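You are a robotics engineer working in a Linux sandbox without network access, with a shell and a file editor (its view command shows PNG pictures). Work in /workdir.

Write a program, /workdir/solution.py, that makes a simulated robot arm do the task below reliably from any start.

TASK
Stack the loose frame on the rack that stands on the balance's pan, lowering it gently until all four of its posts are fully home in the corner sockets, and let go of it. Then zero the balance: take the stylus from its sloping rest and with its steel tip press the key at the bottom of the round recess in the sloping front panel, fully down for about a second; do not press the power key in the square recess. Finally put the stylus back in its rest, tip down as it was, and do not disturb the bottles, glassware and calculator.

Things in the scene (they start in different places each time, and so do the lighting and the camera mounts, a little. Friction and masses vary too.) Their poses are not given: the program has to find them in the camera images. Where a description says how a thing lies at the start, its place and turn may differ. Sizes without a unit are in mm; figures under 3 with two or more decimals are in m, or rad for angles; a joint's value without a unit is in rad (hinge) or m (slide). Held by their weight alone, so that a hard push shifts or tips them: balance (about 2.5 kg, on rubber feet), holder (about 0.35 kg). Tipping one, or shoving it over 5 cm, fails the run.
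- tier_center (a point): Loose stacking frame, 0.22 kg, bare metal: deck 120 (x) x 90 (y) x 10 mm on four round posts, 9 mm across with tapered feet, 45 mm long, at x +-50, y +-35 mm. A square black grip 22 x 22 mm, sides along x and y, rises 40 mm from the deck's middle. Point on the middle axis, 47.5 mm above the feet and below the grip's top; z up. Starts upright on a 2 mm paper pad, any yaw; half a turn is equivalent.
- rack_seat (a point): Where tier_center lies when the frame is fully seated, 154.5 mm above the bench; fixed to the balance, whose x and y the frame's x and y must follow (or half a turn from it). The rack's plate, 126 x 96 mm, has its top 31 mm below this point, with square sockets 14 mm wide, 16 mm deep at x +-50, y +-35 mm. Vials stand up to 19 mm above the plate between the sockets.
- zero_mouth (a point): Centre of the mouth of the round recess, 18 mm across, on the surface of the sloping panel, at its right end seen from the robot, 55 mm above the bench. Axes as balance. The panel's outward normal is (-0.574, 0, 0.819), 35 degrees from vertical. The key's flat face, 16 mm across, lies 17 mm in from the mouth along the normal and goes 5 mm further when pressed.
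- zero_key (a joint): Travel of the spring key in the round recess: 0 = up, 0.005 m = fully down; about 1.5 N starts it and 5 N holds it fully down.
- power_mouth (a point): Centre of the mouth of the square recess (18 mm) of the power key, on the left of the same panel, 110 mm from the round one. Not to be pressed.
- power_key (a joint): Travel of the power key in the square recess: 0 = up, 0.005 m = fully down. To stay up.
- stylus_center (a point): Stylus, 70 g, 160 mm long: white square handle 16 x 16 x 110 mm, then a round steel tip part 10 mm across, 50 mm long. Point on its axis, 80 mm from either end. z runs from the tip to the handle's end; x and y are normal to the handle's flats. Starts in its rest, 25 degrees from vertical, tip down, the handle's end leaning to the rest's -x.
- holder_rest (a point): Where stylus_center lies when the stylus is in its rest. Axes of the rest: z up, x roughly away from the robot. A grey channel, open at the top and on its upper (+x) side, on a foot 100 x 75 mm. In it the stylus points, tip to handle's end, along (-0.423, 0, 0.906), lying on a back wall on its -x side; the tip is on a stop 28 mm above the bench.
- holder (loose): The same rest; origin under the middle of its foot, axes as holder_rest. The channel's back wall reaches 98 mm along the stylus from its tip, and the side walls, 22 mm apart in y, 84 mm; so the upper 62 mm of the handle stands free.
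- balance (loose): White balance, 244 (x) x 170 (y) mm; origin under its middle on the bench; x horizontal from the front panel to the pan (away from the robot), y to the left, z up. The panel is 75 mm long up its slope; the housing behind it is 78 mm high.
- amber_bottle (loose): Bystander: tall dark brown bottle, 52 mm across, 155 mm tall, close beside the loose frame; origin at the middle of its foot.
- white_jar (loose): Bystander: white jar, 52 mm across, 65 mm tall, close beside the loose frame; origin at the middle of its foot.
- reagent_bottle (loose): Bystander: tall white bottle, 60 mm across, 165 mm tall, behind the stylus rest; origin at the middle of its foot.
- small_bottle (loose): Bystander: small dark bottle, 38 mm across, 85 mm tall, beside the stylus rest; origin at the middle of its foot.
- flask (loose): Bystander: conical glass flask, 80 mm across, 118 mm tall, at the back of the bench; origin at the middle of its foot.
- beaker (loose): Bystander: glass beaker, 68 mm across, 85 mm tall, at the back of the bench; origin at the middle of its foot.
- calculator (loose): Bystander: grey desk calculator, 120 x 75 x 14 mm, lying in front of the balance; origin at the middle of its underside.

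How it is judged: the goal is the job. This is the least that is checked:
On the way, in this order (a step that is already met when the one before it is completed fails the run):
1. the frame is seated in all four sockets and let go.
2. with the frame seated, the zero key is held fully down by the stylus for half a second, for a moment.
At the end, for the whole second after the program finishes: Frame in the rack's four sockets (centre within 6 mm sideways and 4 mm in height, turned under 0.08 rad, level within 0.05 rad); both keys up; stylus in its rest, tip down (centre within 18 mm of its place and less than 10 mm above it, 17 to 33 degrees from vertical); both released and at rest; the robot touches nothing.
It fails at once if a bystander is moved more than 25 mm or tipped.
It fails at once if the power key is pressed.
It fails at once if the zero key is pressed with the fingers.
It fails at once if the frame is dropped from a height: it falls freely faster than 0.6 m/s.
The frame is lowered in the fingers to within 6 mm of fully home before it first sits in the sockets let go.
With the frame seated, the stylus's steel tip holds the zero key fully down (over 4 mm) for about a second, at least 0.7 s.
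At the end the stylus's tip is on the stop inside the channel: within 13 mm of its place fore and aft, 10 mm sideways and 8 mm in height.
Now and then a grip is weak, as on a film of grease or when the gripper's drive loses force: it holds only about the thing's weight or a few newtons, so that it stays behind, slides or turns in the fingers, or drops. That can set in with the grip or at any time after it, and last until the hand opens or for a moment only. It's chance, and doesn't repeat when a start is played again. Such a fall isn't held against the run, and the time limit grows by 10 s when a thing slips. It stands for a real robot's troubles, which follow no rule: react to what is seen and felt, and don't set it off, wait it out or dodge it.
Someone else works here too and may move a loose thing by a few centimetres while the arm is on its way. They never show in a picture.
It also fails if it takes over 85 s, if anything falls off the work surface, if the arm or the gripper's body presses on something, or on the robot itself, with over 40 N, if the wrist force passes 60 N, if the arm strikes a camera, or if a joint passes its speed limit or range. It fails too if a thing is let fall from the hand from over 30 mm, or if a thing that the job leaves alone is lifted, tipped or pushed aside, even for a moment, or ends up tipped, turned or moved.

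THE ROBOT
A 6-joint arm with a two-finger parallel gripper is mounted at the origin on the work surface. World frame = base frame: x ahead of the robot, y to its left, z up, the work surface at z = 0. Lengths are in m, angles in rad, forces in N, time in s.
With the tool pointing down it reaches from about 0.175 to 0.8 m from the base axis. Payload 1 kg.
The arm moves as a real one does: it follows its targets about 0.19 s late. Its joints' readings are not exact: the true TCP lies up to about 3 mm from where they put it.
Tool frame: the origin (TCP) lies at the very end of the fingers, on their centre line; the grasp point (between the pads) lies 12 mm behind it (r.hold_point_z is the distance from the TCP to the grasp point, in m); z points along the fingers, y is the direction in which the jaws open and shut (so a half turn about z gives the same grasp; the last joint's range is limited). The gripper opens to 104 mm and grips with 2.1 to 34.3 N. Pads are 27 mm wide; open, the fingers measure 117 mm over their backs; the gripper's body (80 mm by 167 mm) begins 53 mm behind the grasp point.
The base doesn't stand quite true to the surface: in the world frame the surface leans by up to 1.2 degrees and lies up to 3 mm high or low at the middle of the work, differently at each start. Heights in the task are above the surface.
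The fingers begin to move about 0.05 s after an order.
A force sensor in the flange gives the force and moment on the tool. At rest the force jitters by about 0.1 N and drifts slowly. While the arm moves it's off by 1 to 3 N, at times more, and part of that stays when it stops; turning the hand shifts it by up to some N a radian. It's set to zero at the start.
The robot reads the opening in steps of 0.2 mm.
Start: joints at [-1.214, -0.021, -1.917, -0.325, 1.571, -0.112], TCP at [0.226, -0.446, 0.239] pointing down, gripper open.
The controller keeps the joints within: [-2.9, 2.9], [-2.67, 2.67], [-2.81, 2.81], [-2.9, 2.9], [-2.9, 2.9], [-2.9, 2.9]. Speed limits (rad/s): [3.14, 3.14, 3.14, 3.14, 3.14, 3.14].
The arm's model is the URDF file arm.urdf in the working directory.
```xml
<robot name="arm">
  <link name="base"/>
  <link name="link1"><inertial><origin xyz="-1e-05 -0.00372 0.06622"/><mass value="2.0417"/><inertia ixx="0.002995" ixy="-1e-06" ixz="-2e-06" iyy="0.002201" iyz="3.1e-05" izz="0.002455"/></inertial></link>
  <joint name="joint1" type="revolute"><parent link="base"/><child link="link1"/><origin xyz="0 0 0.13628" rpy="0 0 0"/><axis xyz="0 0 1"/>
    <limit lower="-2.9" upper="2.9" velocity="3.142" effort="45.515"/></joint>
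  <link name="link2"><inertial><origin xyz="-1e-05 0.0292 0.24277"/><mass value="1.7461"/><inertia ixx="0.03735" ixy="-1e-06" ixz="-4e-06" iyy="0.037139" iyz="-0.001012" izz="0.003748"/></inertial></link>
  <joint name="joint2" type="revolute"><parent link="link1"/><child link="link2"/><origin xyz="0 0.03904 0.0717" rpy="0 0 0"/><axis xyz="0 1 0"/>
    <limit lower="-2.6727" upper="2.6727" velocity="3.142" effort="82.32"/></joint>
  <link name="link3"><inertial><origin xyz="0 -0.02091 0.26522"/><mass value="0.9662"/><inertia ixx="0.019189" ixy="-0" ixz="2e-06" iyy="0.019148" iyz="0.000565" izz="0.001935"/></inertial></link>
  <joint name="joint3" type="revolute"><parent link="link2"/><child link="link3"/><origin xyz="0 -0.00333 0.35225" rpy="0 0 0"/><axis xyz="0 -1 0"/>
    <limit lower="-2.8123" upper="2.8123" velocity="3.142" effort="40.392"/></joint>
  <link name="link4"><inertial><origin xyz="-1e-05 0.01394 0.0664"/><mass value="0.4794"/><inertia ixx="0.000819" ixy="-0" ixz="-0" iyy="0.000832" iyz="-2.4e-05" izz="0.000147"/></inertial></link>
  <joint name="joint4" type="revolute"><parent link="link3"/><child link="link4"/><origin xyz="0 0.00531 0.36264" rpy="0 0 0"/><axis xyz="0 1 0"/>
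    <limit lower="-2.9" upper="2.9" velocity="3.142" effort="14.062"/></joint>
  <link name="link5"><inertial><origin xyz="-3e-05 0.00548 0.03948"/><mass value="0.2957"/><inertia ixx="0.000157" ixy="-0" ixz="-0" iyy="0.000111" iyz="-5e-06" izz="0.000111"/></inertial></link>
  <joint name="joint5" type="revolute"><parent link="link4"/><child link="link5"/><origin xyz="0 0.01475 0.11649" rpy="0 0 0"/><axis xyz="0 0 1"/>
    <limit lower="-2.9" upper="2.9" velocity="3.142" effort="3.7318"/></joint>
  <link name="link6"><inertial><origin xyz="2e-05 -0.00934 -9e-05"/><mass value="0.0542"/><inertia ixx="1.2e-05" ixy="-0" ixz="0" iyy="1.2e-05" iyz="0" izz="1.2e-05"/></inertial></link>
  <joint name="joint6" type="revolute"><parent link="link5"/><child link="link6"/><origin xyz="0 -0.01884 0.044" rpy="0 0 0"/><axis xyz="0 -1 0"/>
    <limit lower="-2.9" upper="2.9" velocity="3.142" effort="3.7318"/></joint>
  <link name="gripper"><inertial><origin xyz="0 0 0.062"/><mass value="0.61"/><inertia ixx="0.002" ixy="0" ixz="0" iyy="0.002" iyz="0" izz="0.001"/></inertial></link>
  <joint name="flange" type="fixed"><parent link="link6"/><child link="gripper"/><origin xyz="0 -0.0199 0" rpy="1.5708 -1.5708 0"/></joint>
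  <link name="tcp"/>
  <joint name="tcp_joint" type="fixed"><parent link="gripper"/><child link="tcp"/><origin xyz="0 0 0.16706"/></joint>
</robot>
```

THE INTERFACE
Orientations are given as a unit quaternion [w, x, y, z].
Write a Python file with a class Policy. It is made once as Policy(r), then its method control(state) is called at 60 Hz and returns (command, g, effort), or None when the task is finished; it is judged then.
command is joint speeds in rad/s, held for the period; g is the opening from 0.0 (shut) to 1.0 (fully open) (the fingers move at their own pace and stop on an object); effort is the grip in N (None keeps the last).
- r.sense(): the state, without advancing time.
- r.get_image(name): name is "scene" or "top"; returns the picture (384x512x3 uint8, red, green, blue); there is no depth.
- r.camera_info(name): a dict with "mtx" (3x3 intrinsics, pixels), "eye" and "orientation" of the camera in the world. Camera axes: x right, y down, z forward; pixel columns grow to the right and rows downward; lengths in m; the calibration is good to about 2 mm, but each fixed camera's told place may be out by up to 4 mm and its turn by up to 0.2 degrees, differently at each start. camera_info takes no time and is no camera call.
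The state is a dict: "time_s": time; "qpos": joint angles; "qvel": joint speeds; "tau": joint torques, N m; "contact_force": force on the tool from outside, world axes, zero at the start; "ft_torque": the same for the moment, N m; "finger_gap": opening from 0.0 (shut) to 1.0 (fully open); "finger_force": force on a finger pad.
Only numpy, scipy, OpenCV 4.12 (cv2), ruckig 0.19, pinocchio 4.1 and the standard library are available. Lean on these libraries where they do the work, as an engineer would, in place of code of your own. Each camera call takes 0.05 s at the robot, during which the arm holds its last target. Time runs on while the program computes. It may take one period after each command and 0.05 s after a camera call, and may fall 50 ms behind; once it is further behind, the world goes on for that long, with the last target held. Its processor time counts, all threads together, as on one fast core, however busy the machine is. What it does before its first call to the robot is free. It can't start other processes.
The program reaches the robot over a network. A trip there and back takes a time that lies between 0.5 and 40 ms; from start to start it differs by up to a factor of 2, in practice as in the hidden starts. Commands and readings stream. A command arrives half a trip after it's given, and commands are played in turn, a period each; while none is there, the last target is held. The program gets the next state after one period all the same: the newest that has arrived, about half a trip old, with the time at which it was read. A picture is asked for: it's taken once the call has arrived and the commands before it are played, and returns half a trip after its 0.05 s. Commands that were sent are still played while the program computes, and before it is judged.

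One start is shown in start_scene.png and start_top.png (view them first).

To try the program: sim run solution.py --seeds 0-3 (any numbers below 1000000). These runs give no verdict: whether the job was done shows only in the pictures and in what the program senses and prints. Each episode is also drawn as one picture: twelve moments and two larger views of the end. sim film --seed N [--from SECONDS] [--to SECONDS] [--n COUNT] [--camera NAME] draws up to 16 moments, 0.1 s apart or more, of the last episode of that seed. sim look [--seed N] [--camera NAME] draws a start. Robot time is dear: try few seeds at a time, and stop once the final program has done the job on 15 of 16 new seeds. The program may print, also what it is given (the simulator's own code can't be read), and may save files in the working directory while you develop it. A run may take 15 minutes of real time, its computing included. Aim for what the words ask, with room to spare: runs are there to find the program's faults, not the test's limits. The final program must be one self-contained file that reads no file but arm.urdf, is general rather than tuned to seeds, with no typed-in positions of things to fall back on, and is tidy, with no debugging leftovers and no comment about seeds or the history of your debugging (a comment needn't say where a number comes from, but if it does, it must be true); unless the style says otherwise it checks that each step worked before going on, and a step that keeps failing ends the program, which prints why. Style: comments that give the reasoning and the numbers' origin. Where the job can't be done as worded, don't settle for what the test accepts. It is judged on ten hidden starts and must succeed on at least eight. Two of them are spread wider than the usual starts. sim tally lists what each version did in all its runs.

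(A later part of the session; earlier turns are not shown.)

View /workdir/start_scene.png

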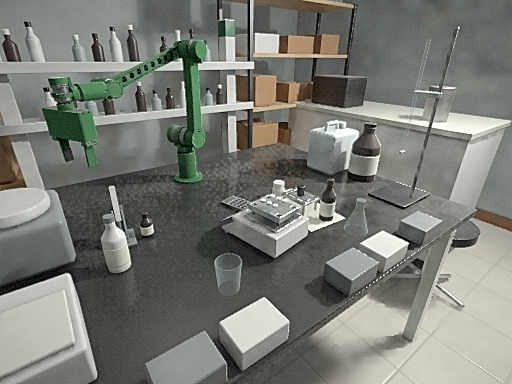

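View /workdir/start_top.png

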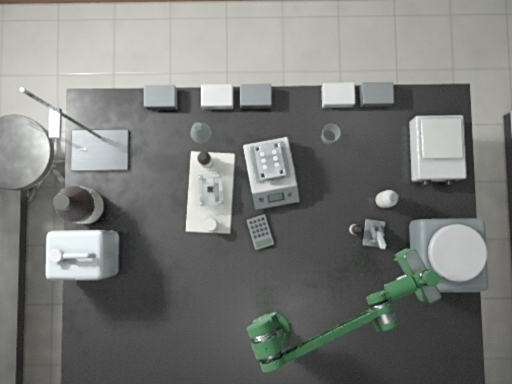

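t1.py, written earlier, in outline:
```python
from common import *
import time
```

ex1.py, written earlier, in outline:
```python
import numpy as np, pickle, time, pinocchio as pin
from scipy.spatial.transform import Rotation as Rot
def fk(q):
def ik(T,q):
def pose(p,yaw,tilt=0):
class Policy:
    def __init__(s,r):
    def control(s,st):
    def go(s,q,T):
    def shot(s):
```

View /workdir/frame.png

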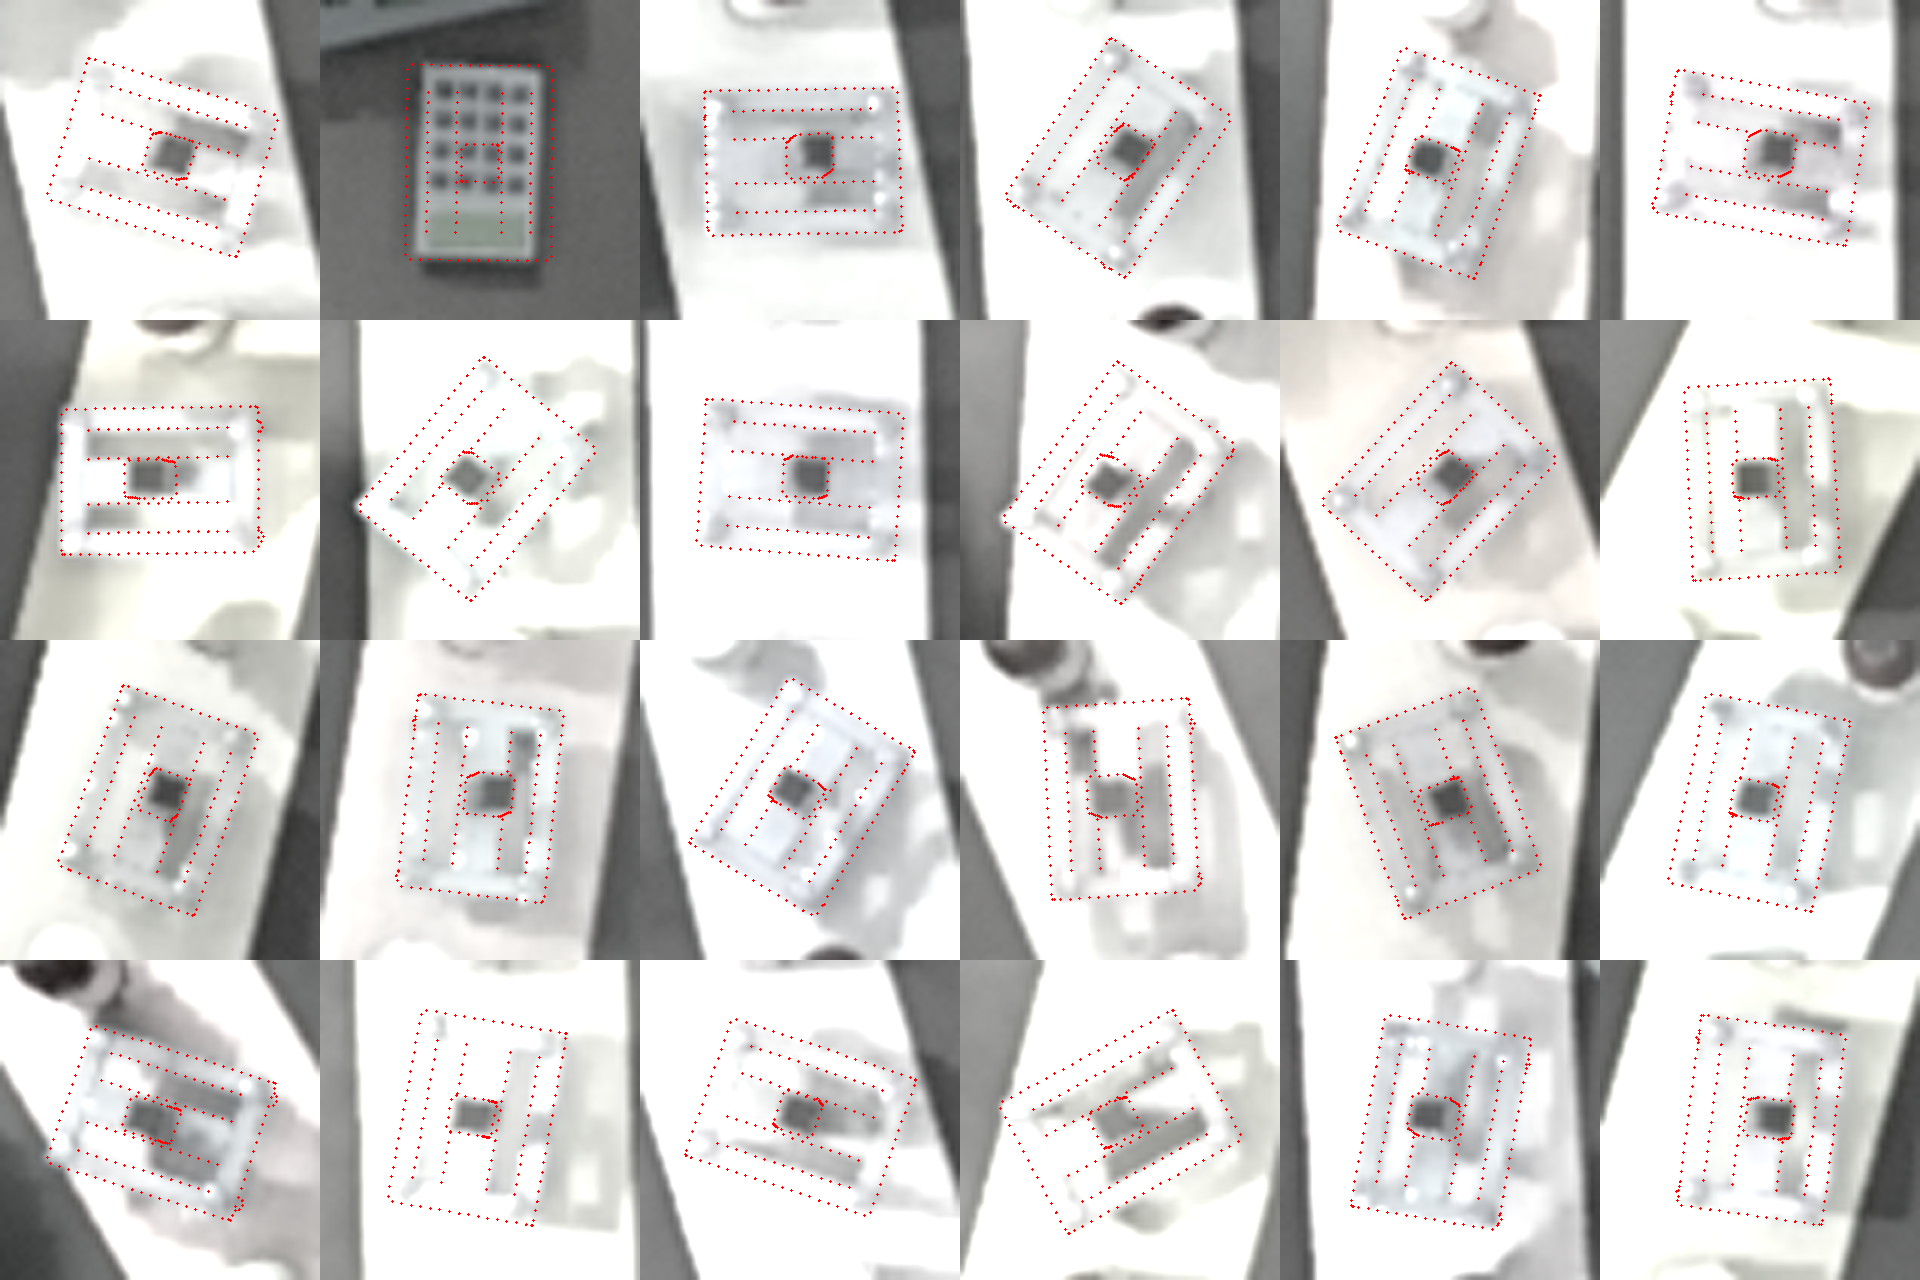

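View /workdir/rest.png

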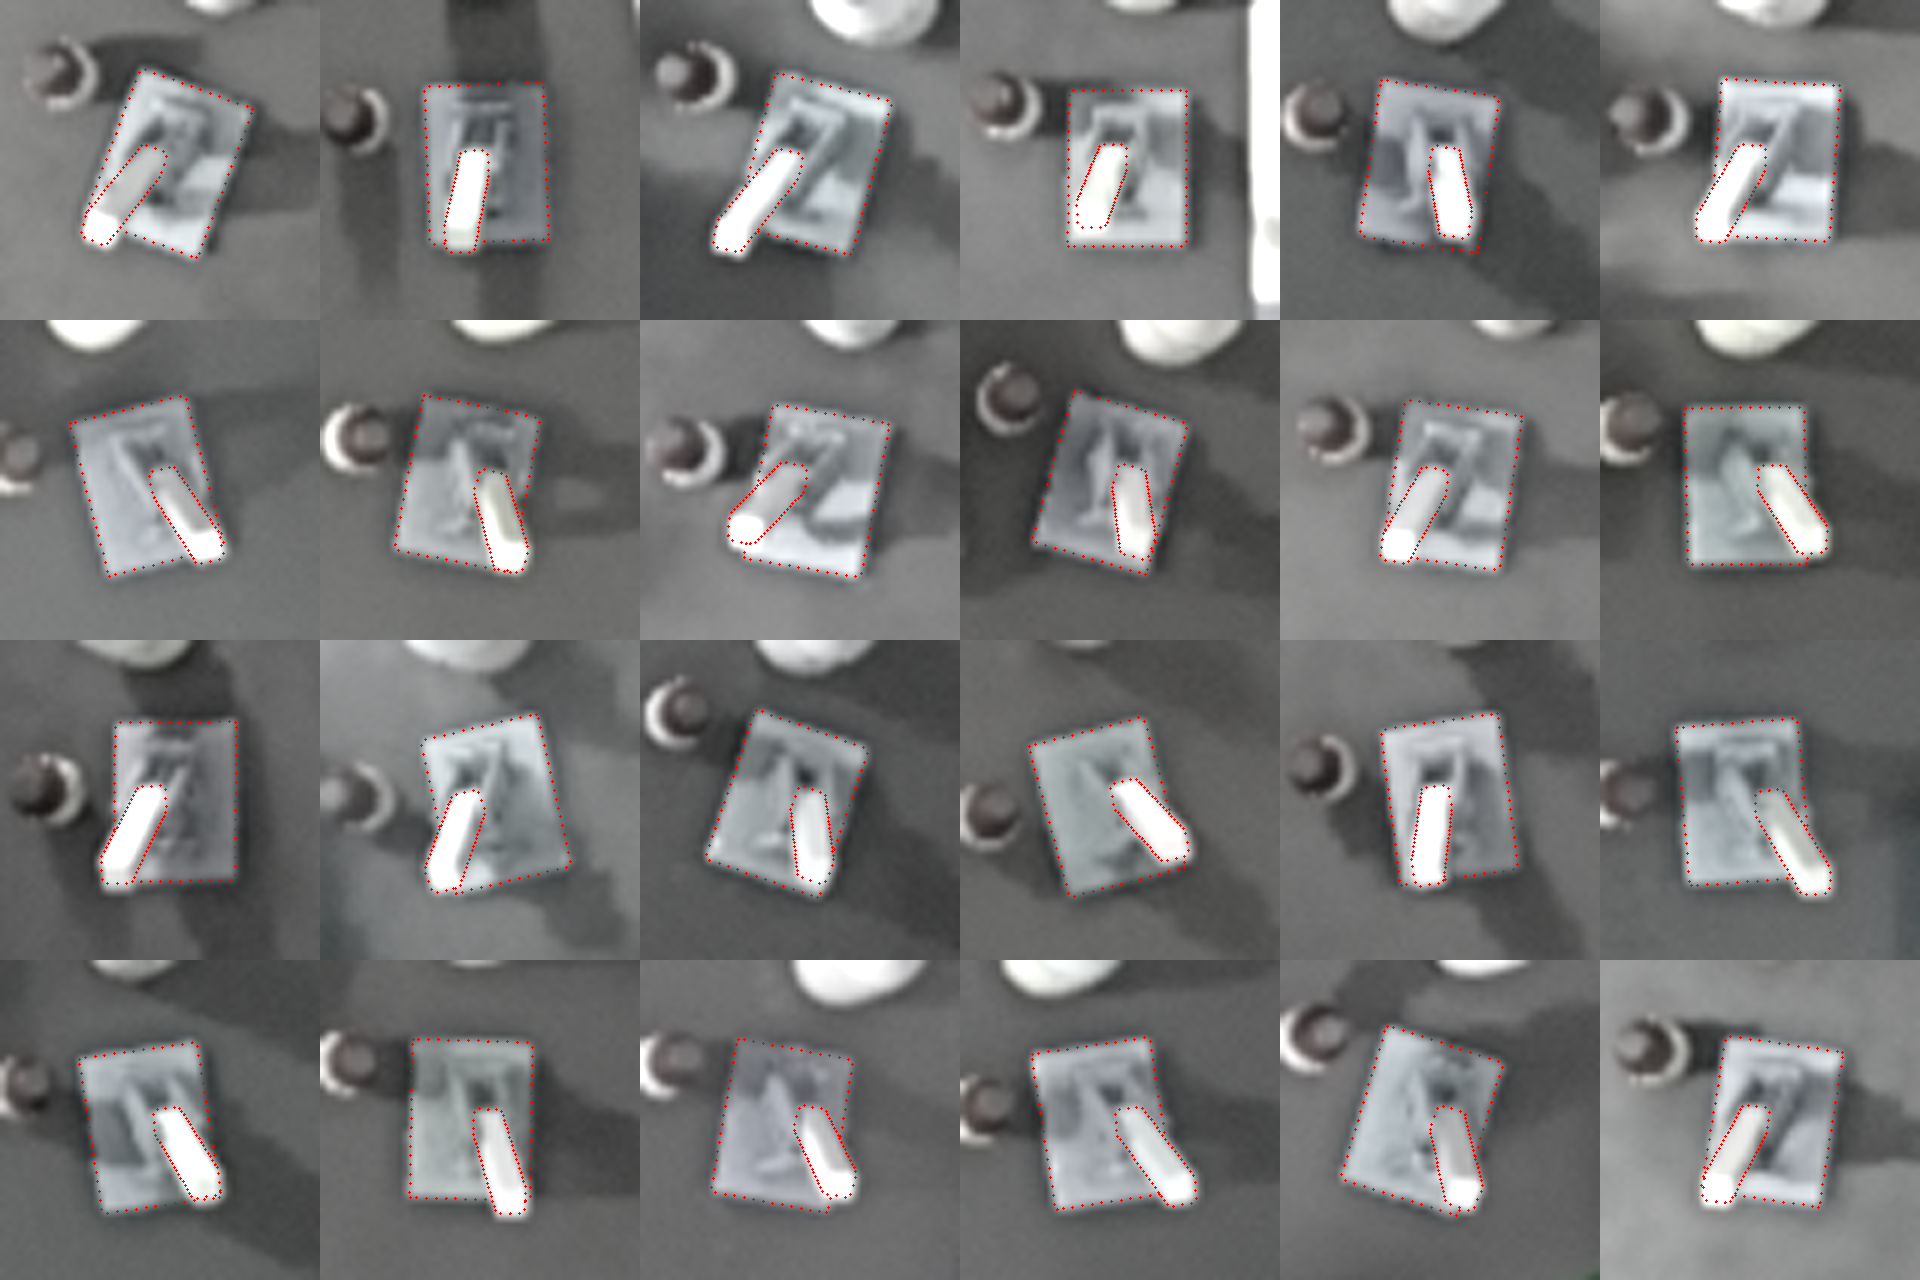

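```bash
cd /workdir; cat > t2.py <<'E'
from t1 import *
from ex1 import fk,M,Dt
from scipy.optimize import least_squares
EX=[pickle.load(open(f,'rb')) for f in sorted(glob.glob('ex/*.pkl'))]
LINK4=Shape().prism(circle(0,0,56),-30,185)
def hand(dims,plate=False):
    a,b,z0,z1=dims
    s=Shape().prism(rectangle(-a,a,-b,b),z0,z1,1).prism(rectangle(-58,-22,-16,16),-165,-62)
    return s
def sight(p,T,sh,bl):
    x=np.zeros(2)
    for reach in(3,2,1.5,1):
        c=p.camera;d=np.linalg.norm(T[:3,3]-T[:3,2]*.12-c.eye)
        place=lambda x:shifted(T,c.T[:3,:2]@x)
        m=match_edges(c,p.green,sh,place(x),bl,reach)
        x,r=solve(lambda x:np.sum((c.project(apply(place(x),m[0]))-m[1])*m[2],1),m[3],x,np.full(2,.01),.35*reach)
    return x,r,m,place(x)
def run(dims,show=False):
  sh=hand(dims);out={}
  for n in('top','scene'):
    L=[];R=[]
    for log,shots,info in EX:
        for st,im in shots:
            T=fk(st['qpos']);bl=[(WRIST,T),(LINK4,Dt.oMi[4].homogeneous.copy())]
            p=Picture(Camera(info[n]),im[n],bl);x,r,m,Th=sight(p,T,sh,bl)
            w=m[3]/(1+(r/.35)**2);R.append(np.r_[x*1e3,np.sqrt(np.average(r**2,weights=w)),np.average(r,weights=w),(m[3]*(abs(r)<.7)).sum()/m[4].sum()])
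            if show:L.append(draw(p,im[n],[(sh,Th)],T[:3,3]-T[:3,2]*.12,40 if n=='top' else 50))
    out[n]=np.array(R)
    if show: save(n+'.png',tile(L[:24],6))
  return out
if __name__=='__main__':
  o=run((24,83,-164,-81),True);print(np.hstack([o['top'],o['scene']]).round(2))
  for dm in[(23,83,-164,-81),(25,83,-164,-81),(24,82,-164,-81),(24,84,-164,-81),(24,83,-163,-82),(24,83,-165,-80),(24,83,-164,-81)]:
    o=run(dm);print(dm,o['top'].mean(0),o['scene'].mean(0))
E
python3 t2.py
```

View /workdir/scene.png

```text
[[ 1.58 -4.55  0.32 -0.01  0.18 -5.54 -1.71  0.27  0.05  0.12]
 [ 2.11 -9.63  0.3  -0.05  0.17 -0.95 -3.79  0.34  0.04  0.17]
 [ 0.97 -5.29  0.36 -0.03  0.13 -3.23 -0.61  0.25  0.02  0.21]
 [ 3.19 -8.04  0.34 -0.08  0.21 -1.99 -2.67  0.29  0.02  0.17]
 [ 3.71 -3.6   0.28 -0.04  0.18 -2.37 -2.1   0.39  0.14  0.1 ]
 [ 6.31 -9.53  0.36  0.11  0.17 -3.33 -2.88  0.33  0.05  0.13]
 [-3.32 -0.06  0.42 -0.03  0.08 -1.91 -3.44  0.42  0.14  0.1 ]
 [-3.52 -3.89  0.36 -0.08  0.14 -1.53 -2.92  0.29  0.05  0.2 ]
 [-0.34 -6.39  0.3  -0.01  0.11  3.   -3.42  0.33  0.1   0.13]
 [-5.43 -7.76  0.36 -0.11  0.15 -1.79  4.49  0.27  0.03  0.15]
 [ 0.86 -7.01  0.39 -0.07  0.08 -0.59 -3.03  0.33  0.07  0.14]
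 [ 1.58 -1.11  0.29 -0.03  0.18 -7.21 -2.11  0.27  0.03  0.1 ]
 [-0.31 -4.34  0.35 -0.09  0.16 -1.36  1.64  0.34 -0.03  0.12]
 [-2.54 -4.01  0.3  -0.01  0.15  0.66 -1.46  0.32 -0.01  0.06]
 [ 0.42 -3.62  0.31 -0.02  0.17 -0.09  2.03  0.41  0.17  0.09]
 [ 2.46 -3.18  0.44 -0.09  0.14 -1.5  -6.15  0.3  -0.05  0.1 ]
 [-2.91 -7.14  0.36 -0.14  0.13  1.7   0.64  0.35  0.03  0.09]
 [-3.55 -6.78  0.39 -0.05  0.14  2.2  -7.18  0.3   0.08  0.14]
 [-1.24 -1.05  0.3  -0.05  0.18 -3.46 -9.21  0.31  0.07  0.11]
 [-2.27 -4.1   0.29  0.02  0.11  4.42 -4.83  0.35  0.09  0.12]
 [-5.32 -7.46  0.36 -0.12  0.15  0.97 -0.12  0.39  0.01  0.07]
 [-0.9  -2.74  0.35 -0.09  0.07 -0.67 -0.93  0.33  0.01  0.1 ]
 [-2.85  3.4   0.33 -0.01  0.13 -7.2  -1.51  0.28  0.04  0.24]
 [-2.47 -1.58  0.33 -0.07  0.14 -4.58 -0.04  0.22  0.02  0.3 ]
 [-4.61 -1.89  0.28 -0.07  0.14  1.99 -4.23  0.3   0.08  0.19]
 [-0.59  2.68  0.29 -0.03  0.14 -4.12 -0.61  0.3   0.05  0.22]
 [-4.96 -0.91  0.35 -0.14  0.15  1.67  3.74  0.33  0.09  0.11]
 [-2.2   0.05  0.4   0.03  0.14 -5.11 -0.41  0.28  0.02  0.32]
 [-4.09 -2.15  0.33 -0.17  0.09 -5.25  0.41  0.27  0.07  0.27]
 [-6.34  2.95  0.26  0.    0.24 -4.78 -0.65  0.27 -0.03  0.36]
 [-8.88 -1.01  0.54 -0.25  0.09 -3.79  3.42  0.26  0.03  0.28]
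 [-8.64 -3.61  0.37 -0.08  0.11 -3.21  2.34  0.24  0.02  0.42]
 [-2.7  -0.82  0.31 -0.12  0.12 -3.61  6.63  0.27  0.04  0.25]]
(23, 83, -164, -81) [-1.8409 -3.1777  0.343  -0.0587  0.1311] [-2.2162 -0.9859  0.2976  0.0516  0.1799]
(25, 83, -164, -81) [-1.3531 -3.4691  0.3348 -0.0298  0.1484] [-2.2834 -1.4439  0.3024  0.0438  0.1671]
(24, 82, -164, -81) [-1.7129 -3.502   0.3375 -0.0491  0.1415] [-1.6251 -1.3512  0.3048  0.0466  0.1737]
(24, 84, -164, -81) [-1.5431 -3.4749  0.3414 -0.0516  0.1426] [-2.3571 -1.6893  0.3076  0.0443  0.1654]
(24, 83, -163, -82) [-1.7253 -3.517   0.3458 -0.0558  0.141 ] [-2.3395 -1.3256  0.3121  0.0396  0.1795]
(24, 83, -165, -80) [-0.8746 -3.8725  0.3503 -0.0721  0.131 ] [-1.4525 -0.3313  0.31    0.0501  0.1579]
(24, 83, -164, -81) [-1.721  -3.4596  0.3428 -0.0601  0.1419] [-1.8948 -1.2326  0.3086  0.0461  0.1714]
```

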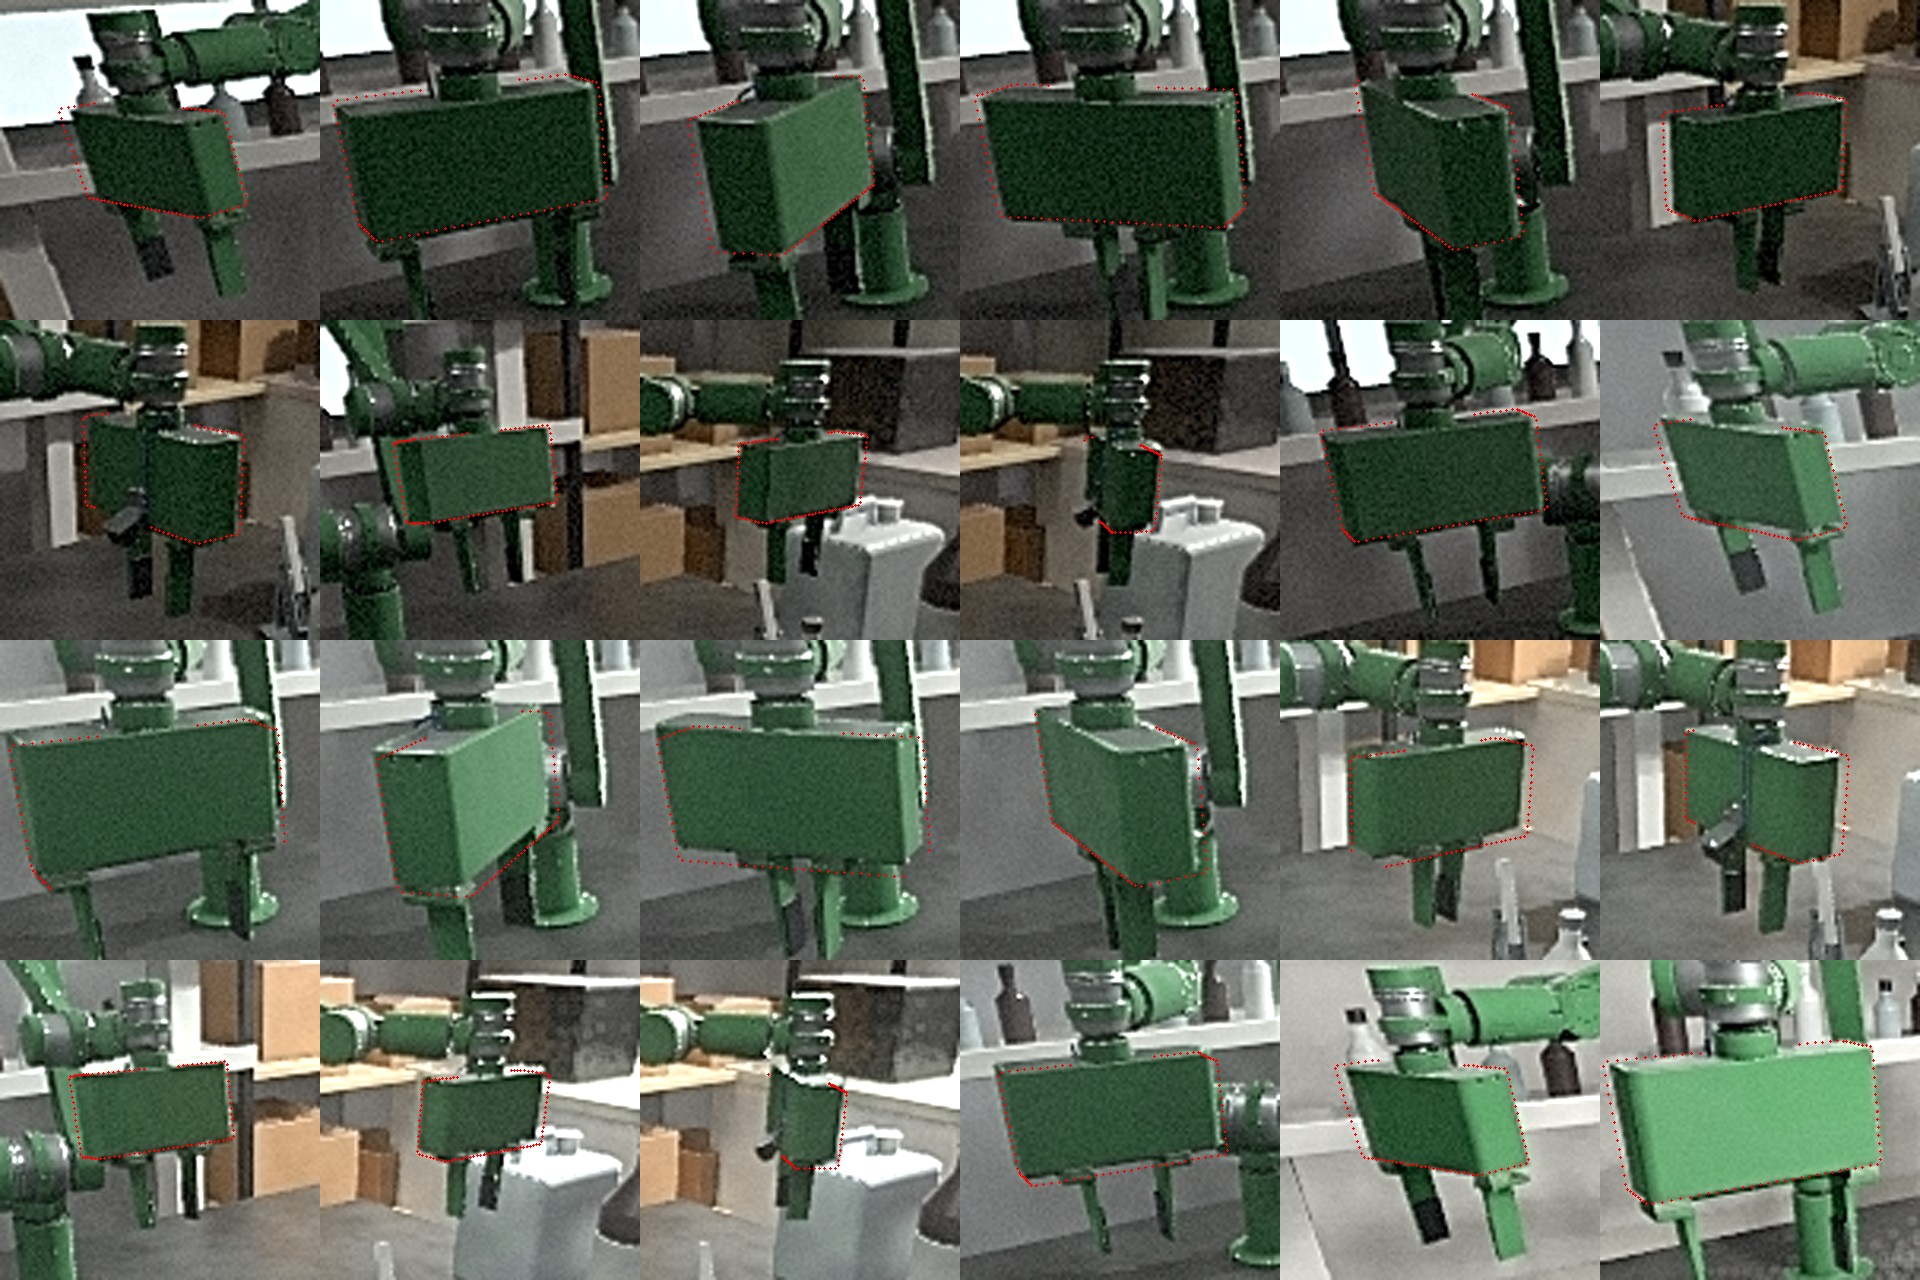

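```bash
cd /workdir; cat > g5.py <<'E'
from t2 import *
L=[]
for e,k,n in((0,1,'scene'),(1,5,'scene'),(2,5,'scene'),(0,5,'top'),(1,8,'top'),(2,7,'top')):
    log,shots,info=EX[e];st,im=shots[k];T=fk(st['qpos']);p=Picture(Camera(info[n]),im[n],[])
    c=p.camera.project(T[:3,3]-T[:3,2]*.12).round().astype(int)
    for a in(im[n],np.dstack([p.green*4+60]*3)):
        L.append(cv2.resize(a[c[1]-40:c[1]+40,c[0]-40:c[0]+40].astype(np.float32),None,fx=6,fy=6,interpolation=cv2.INTER_NEAREST))
save('a.png',tile(L,4))
E
python3 g5.py
```

View /workdir/a.png

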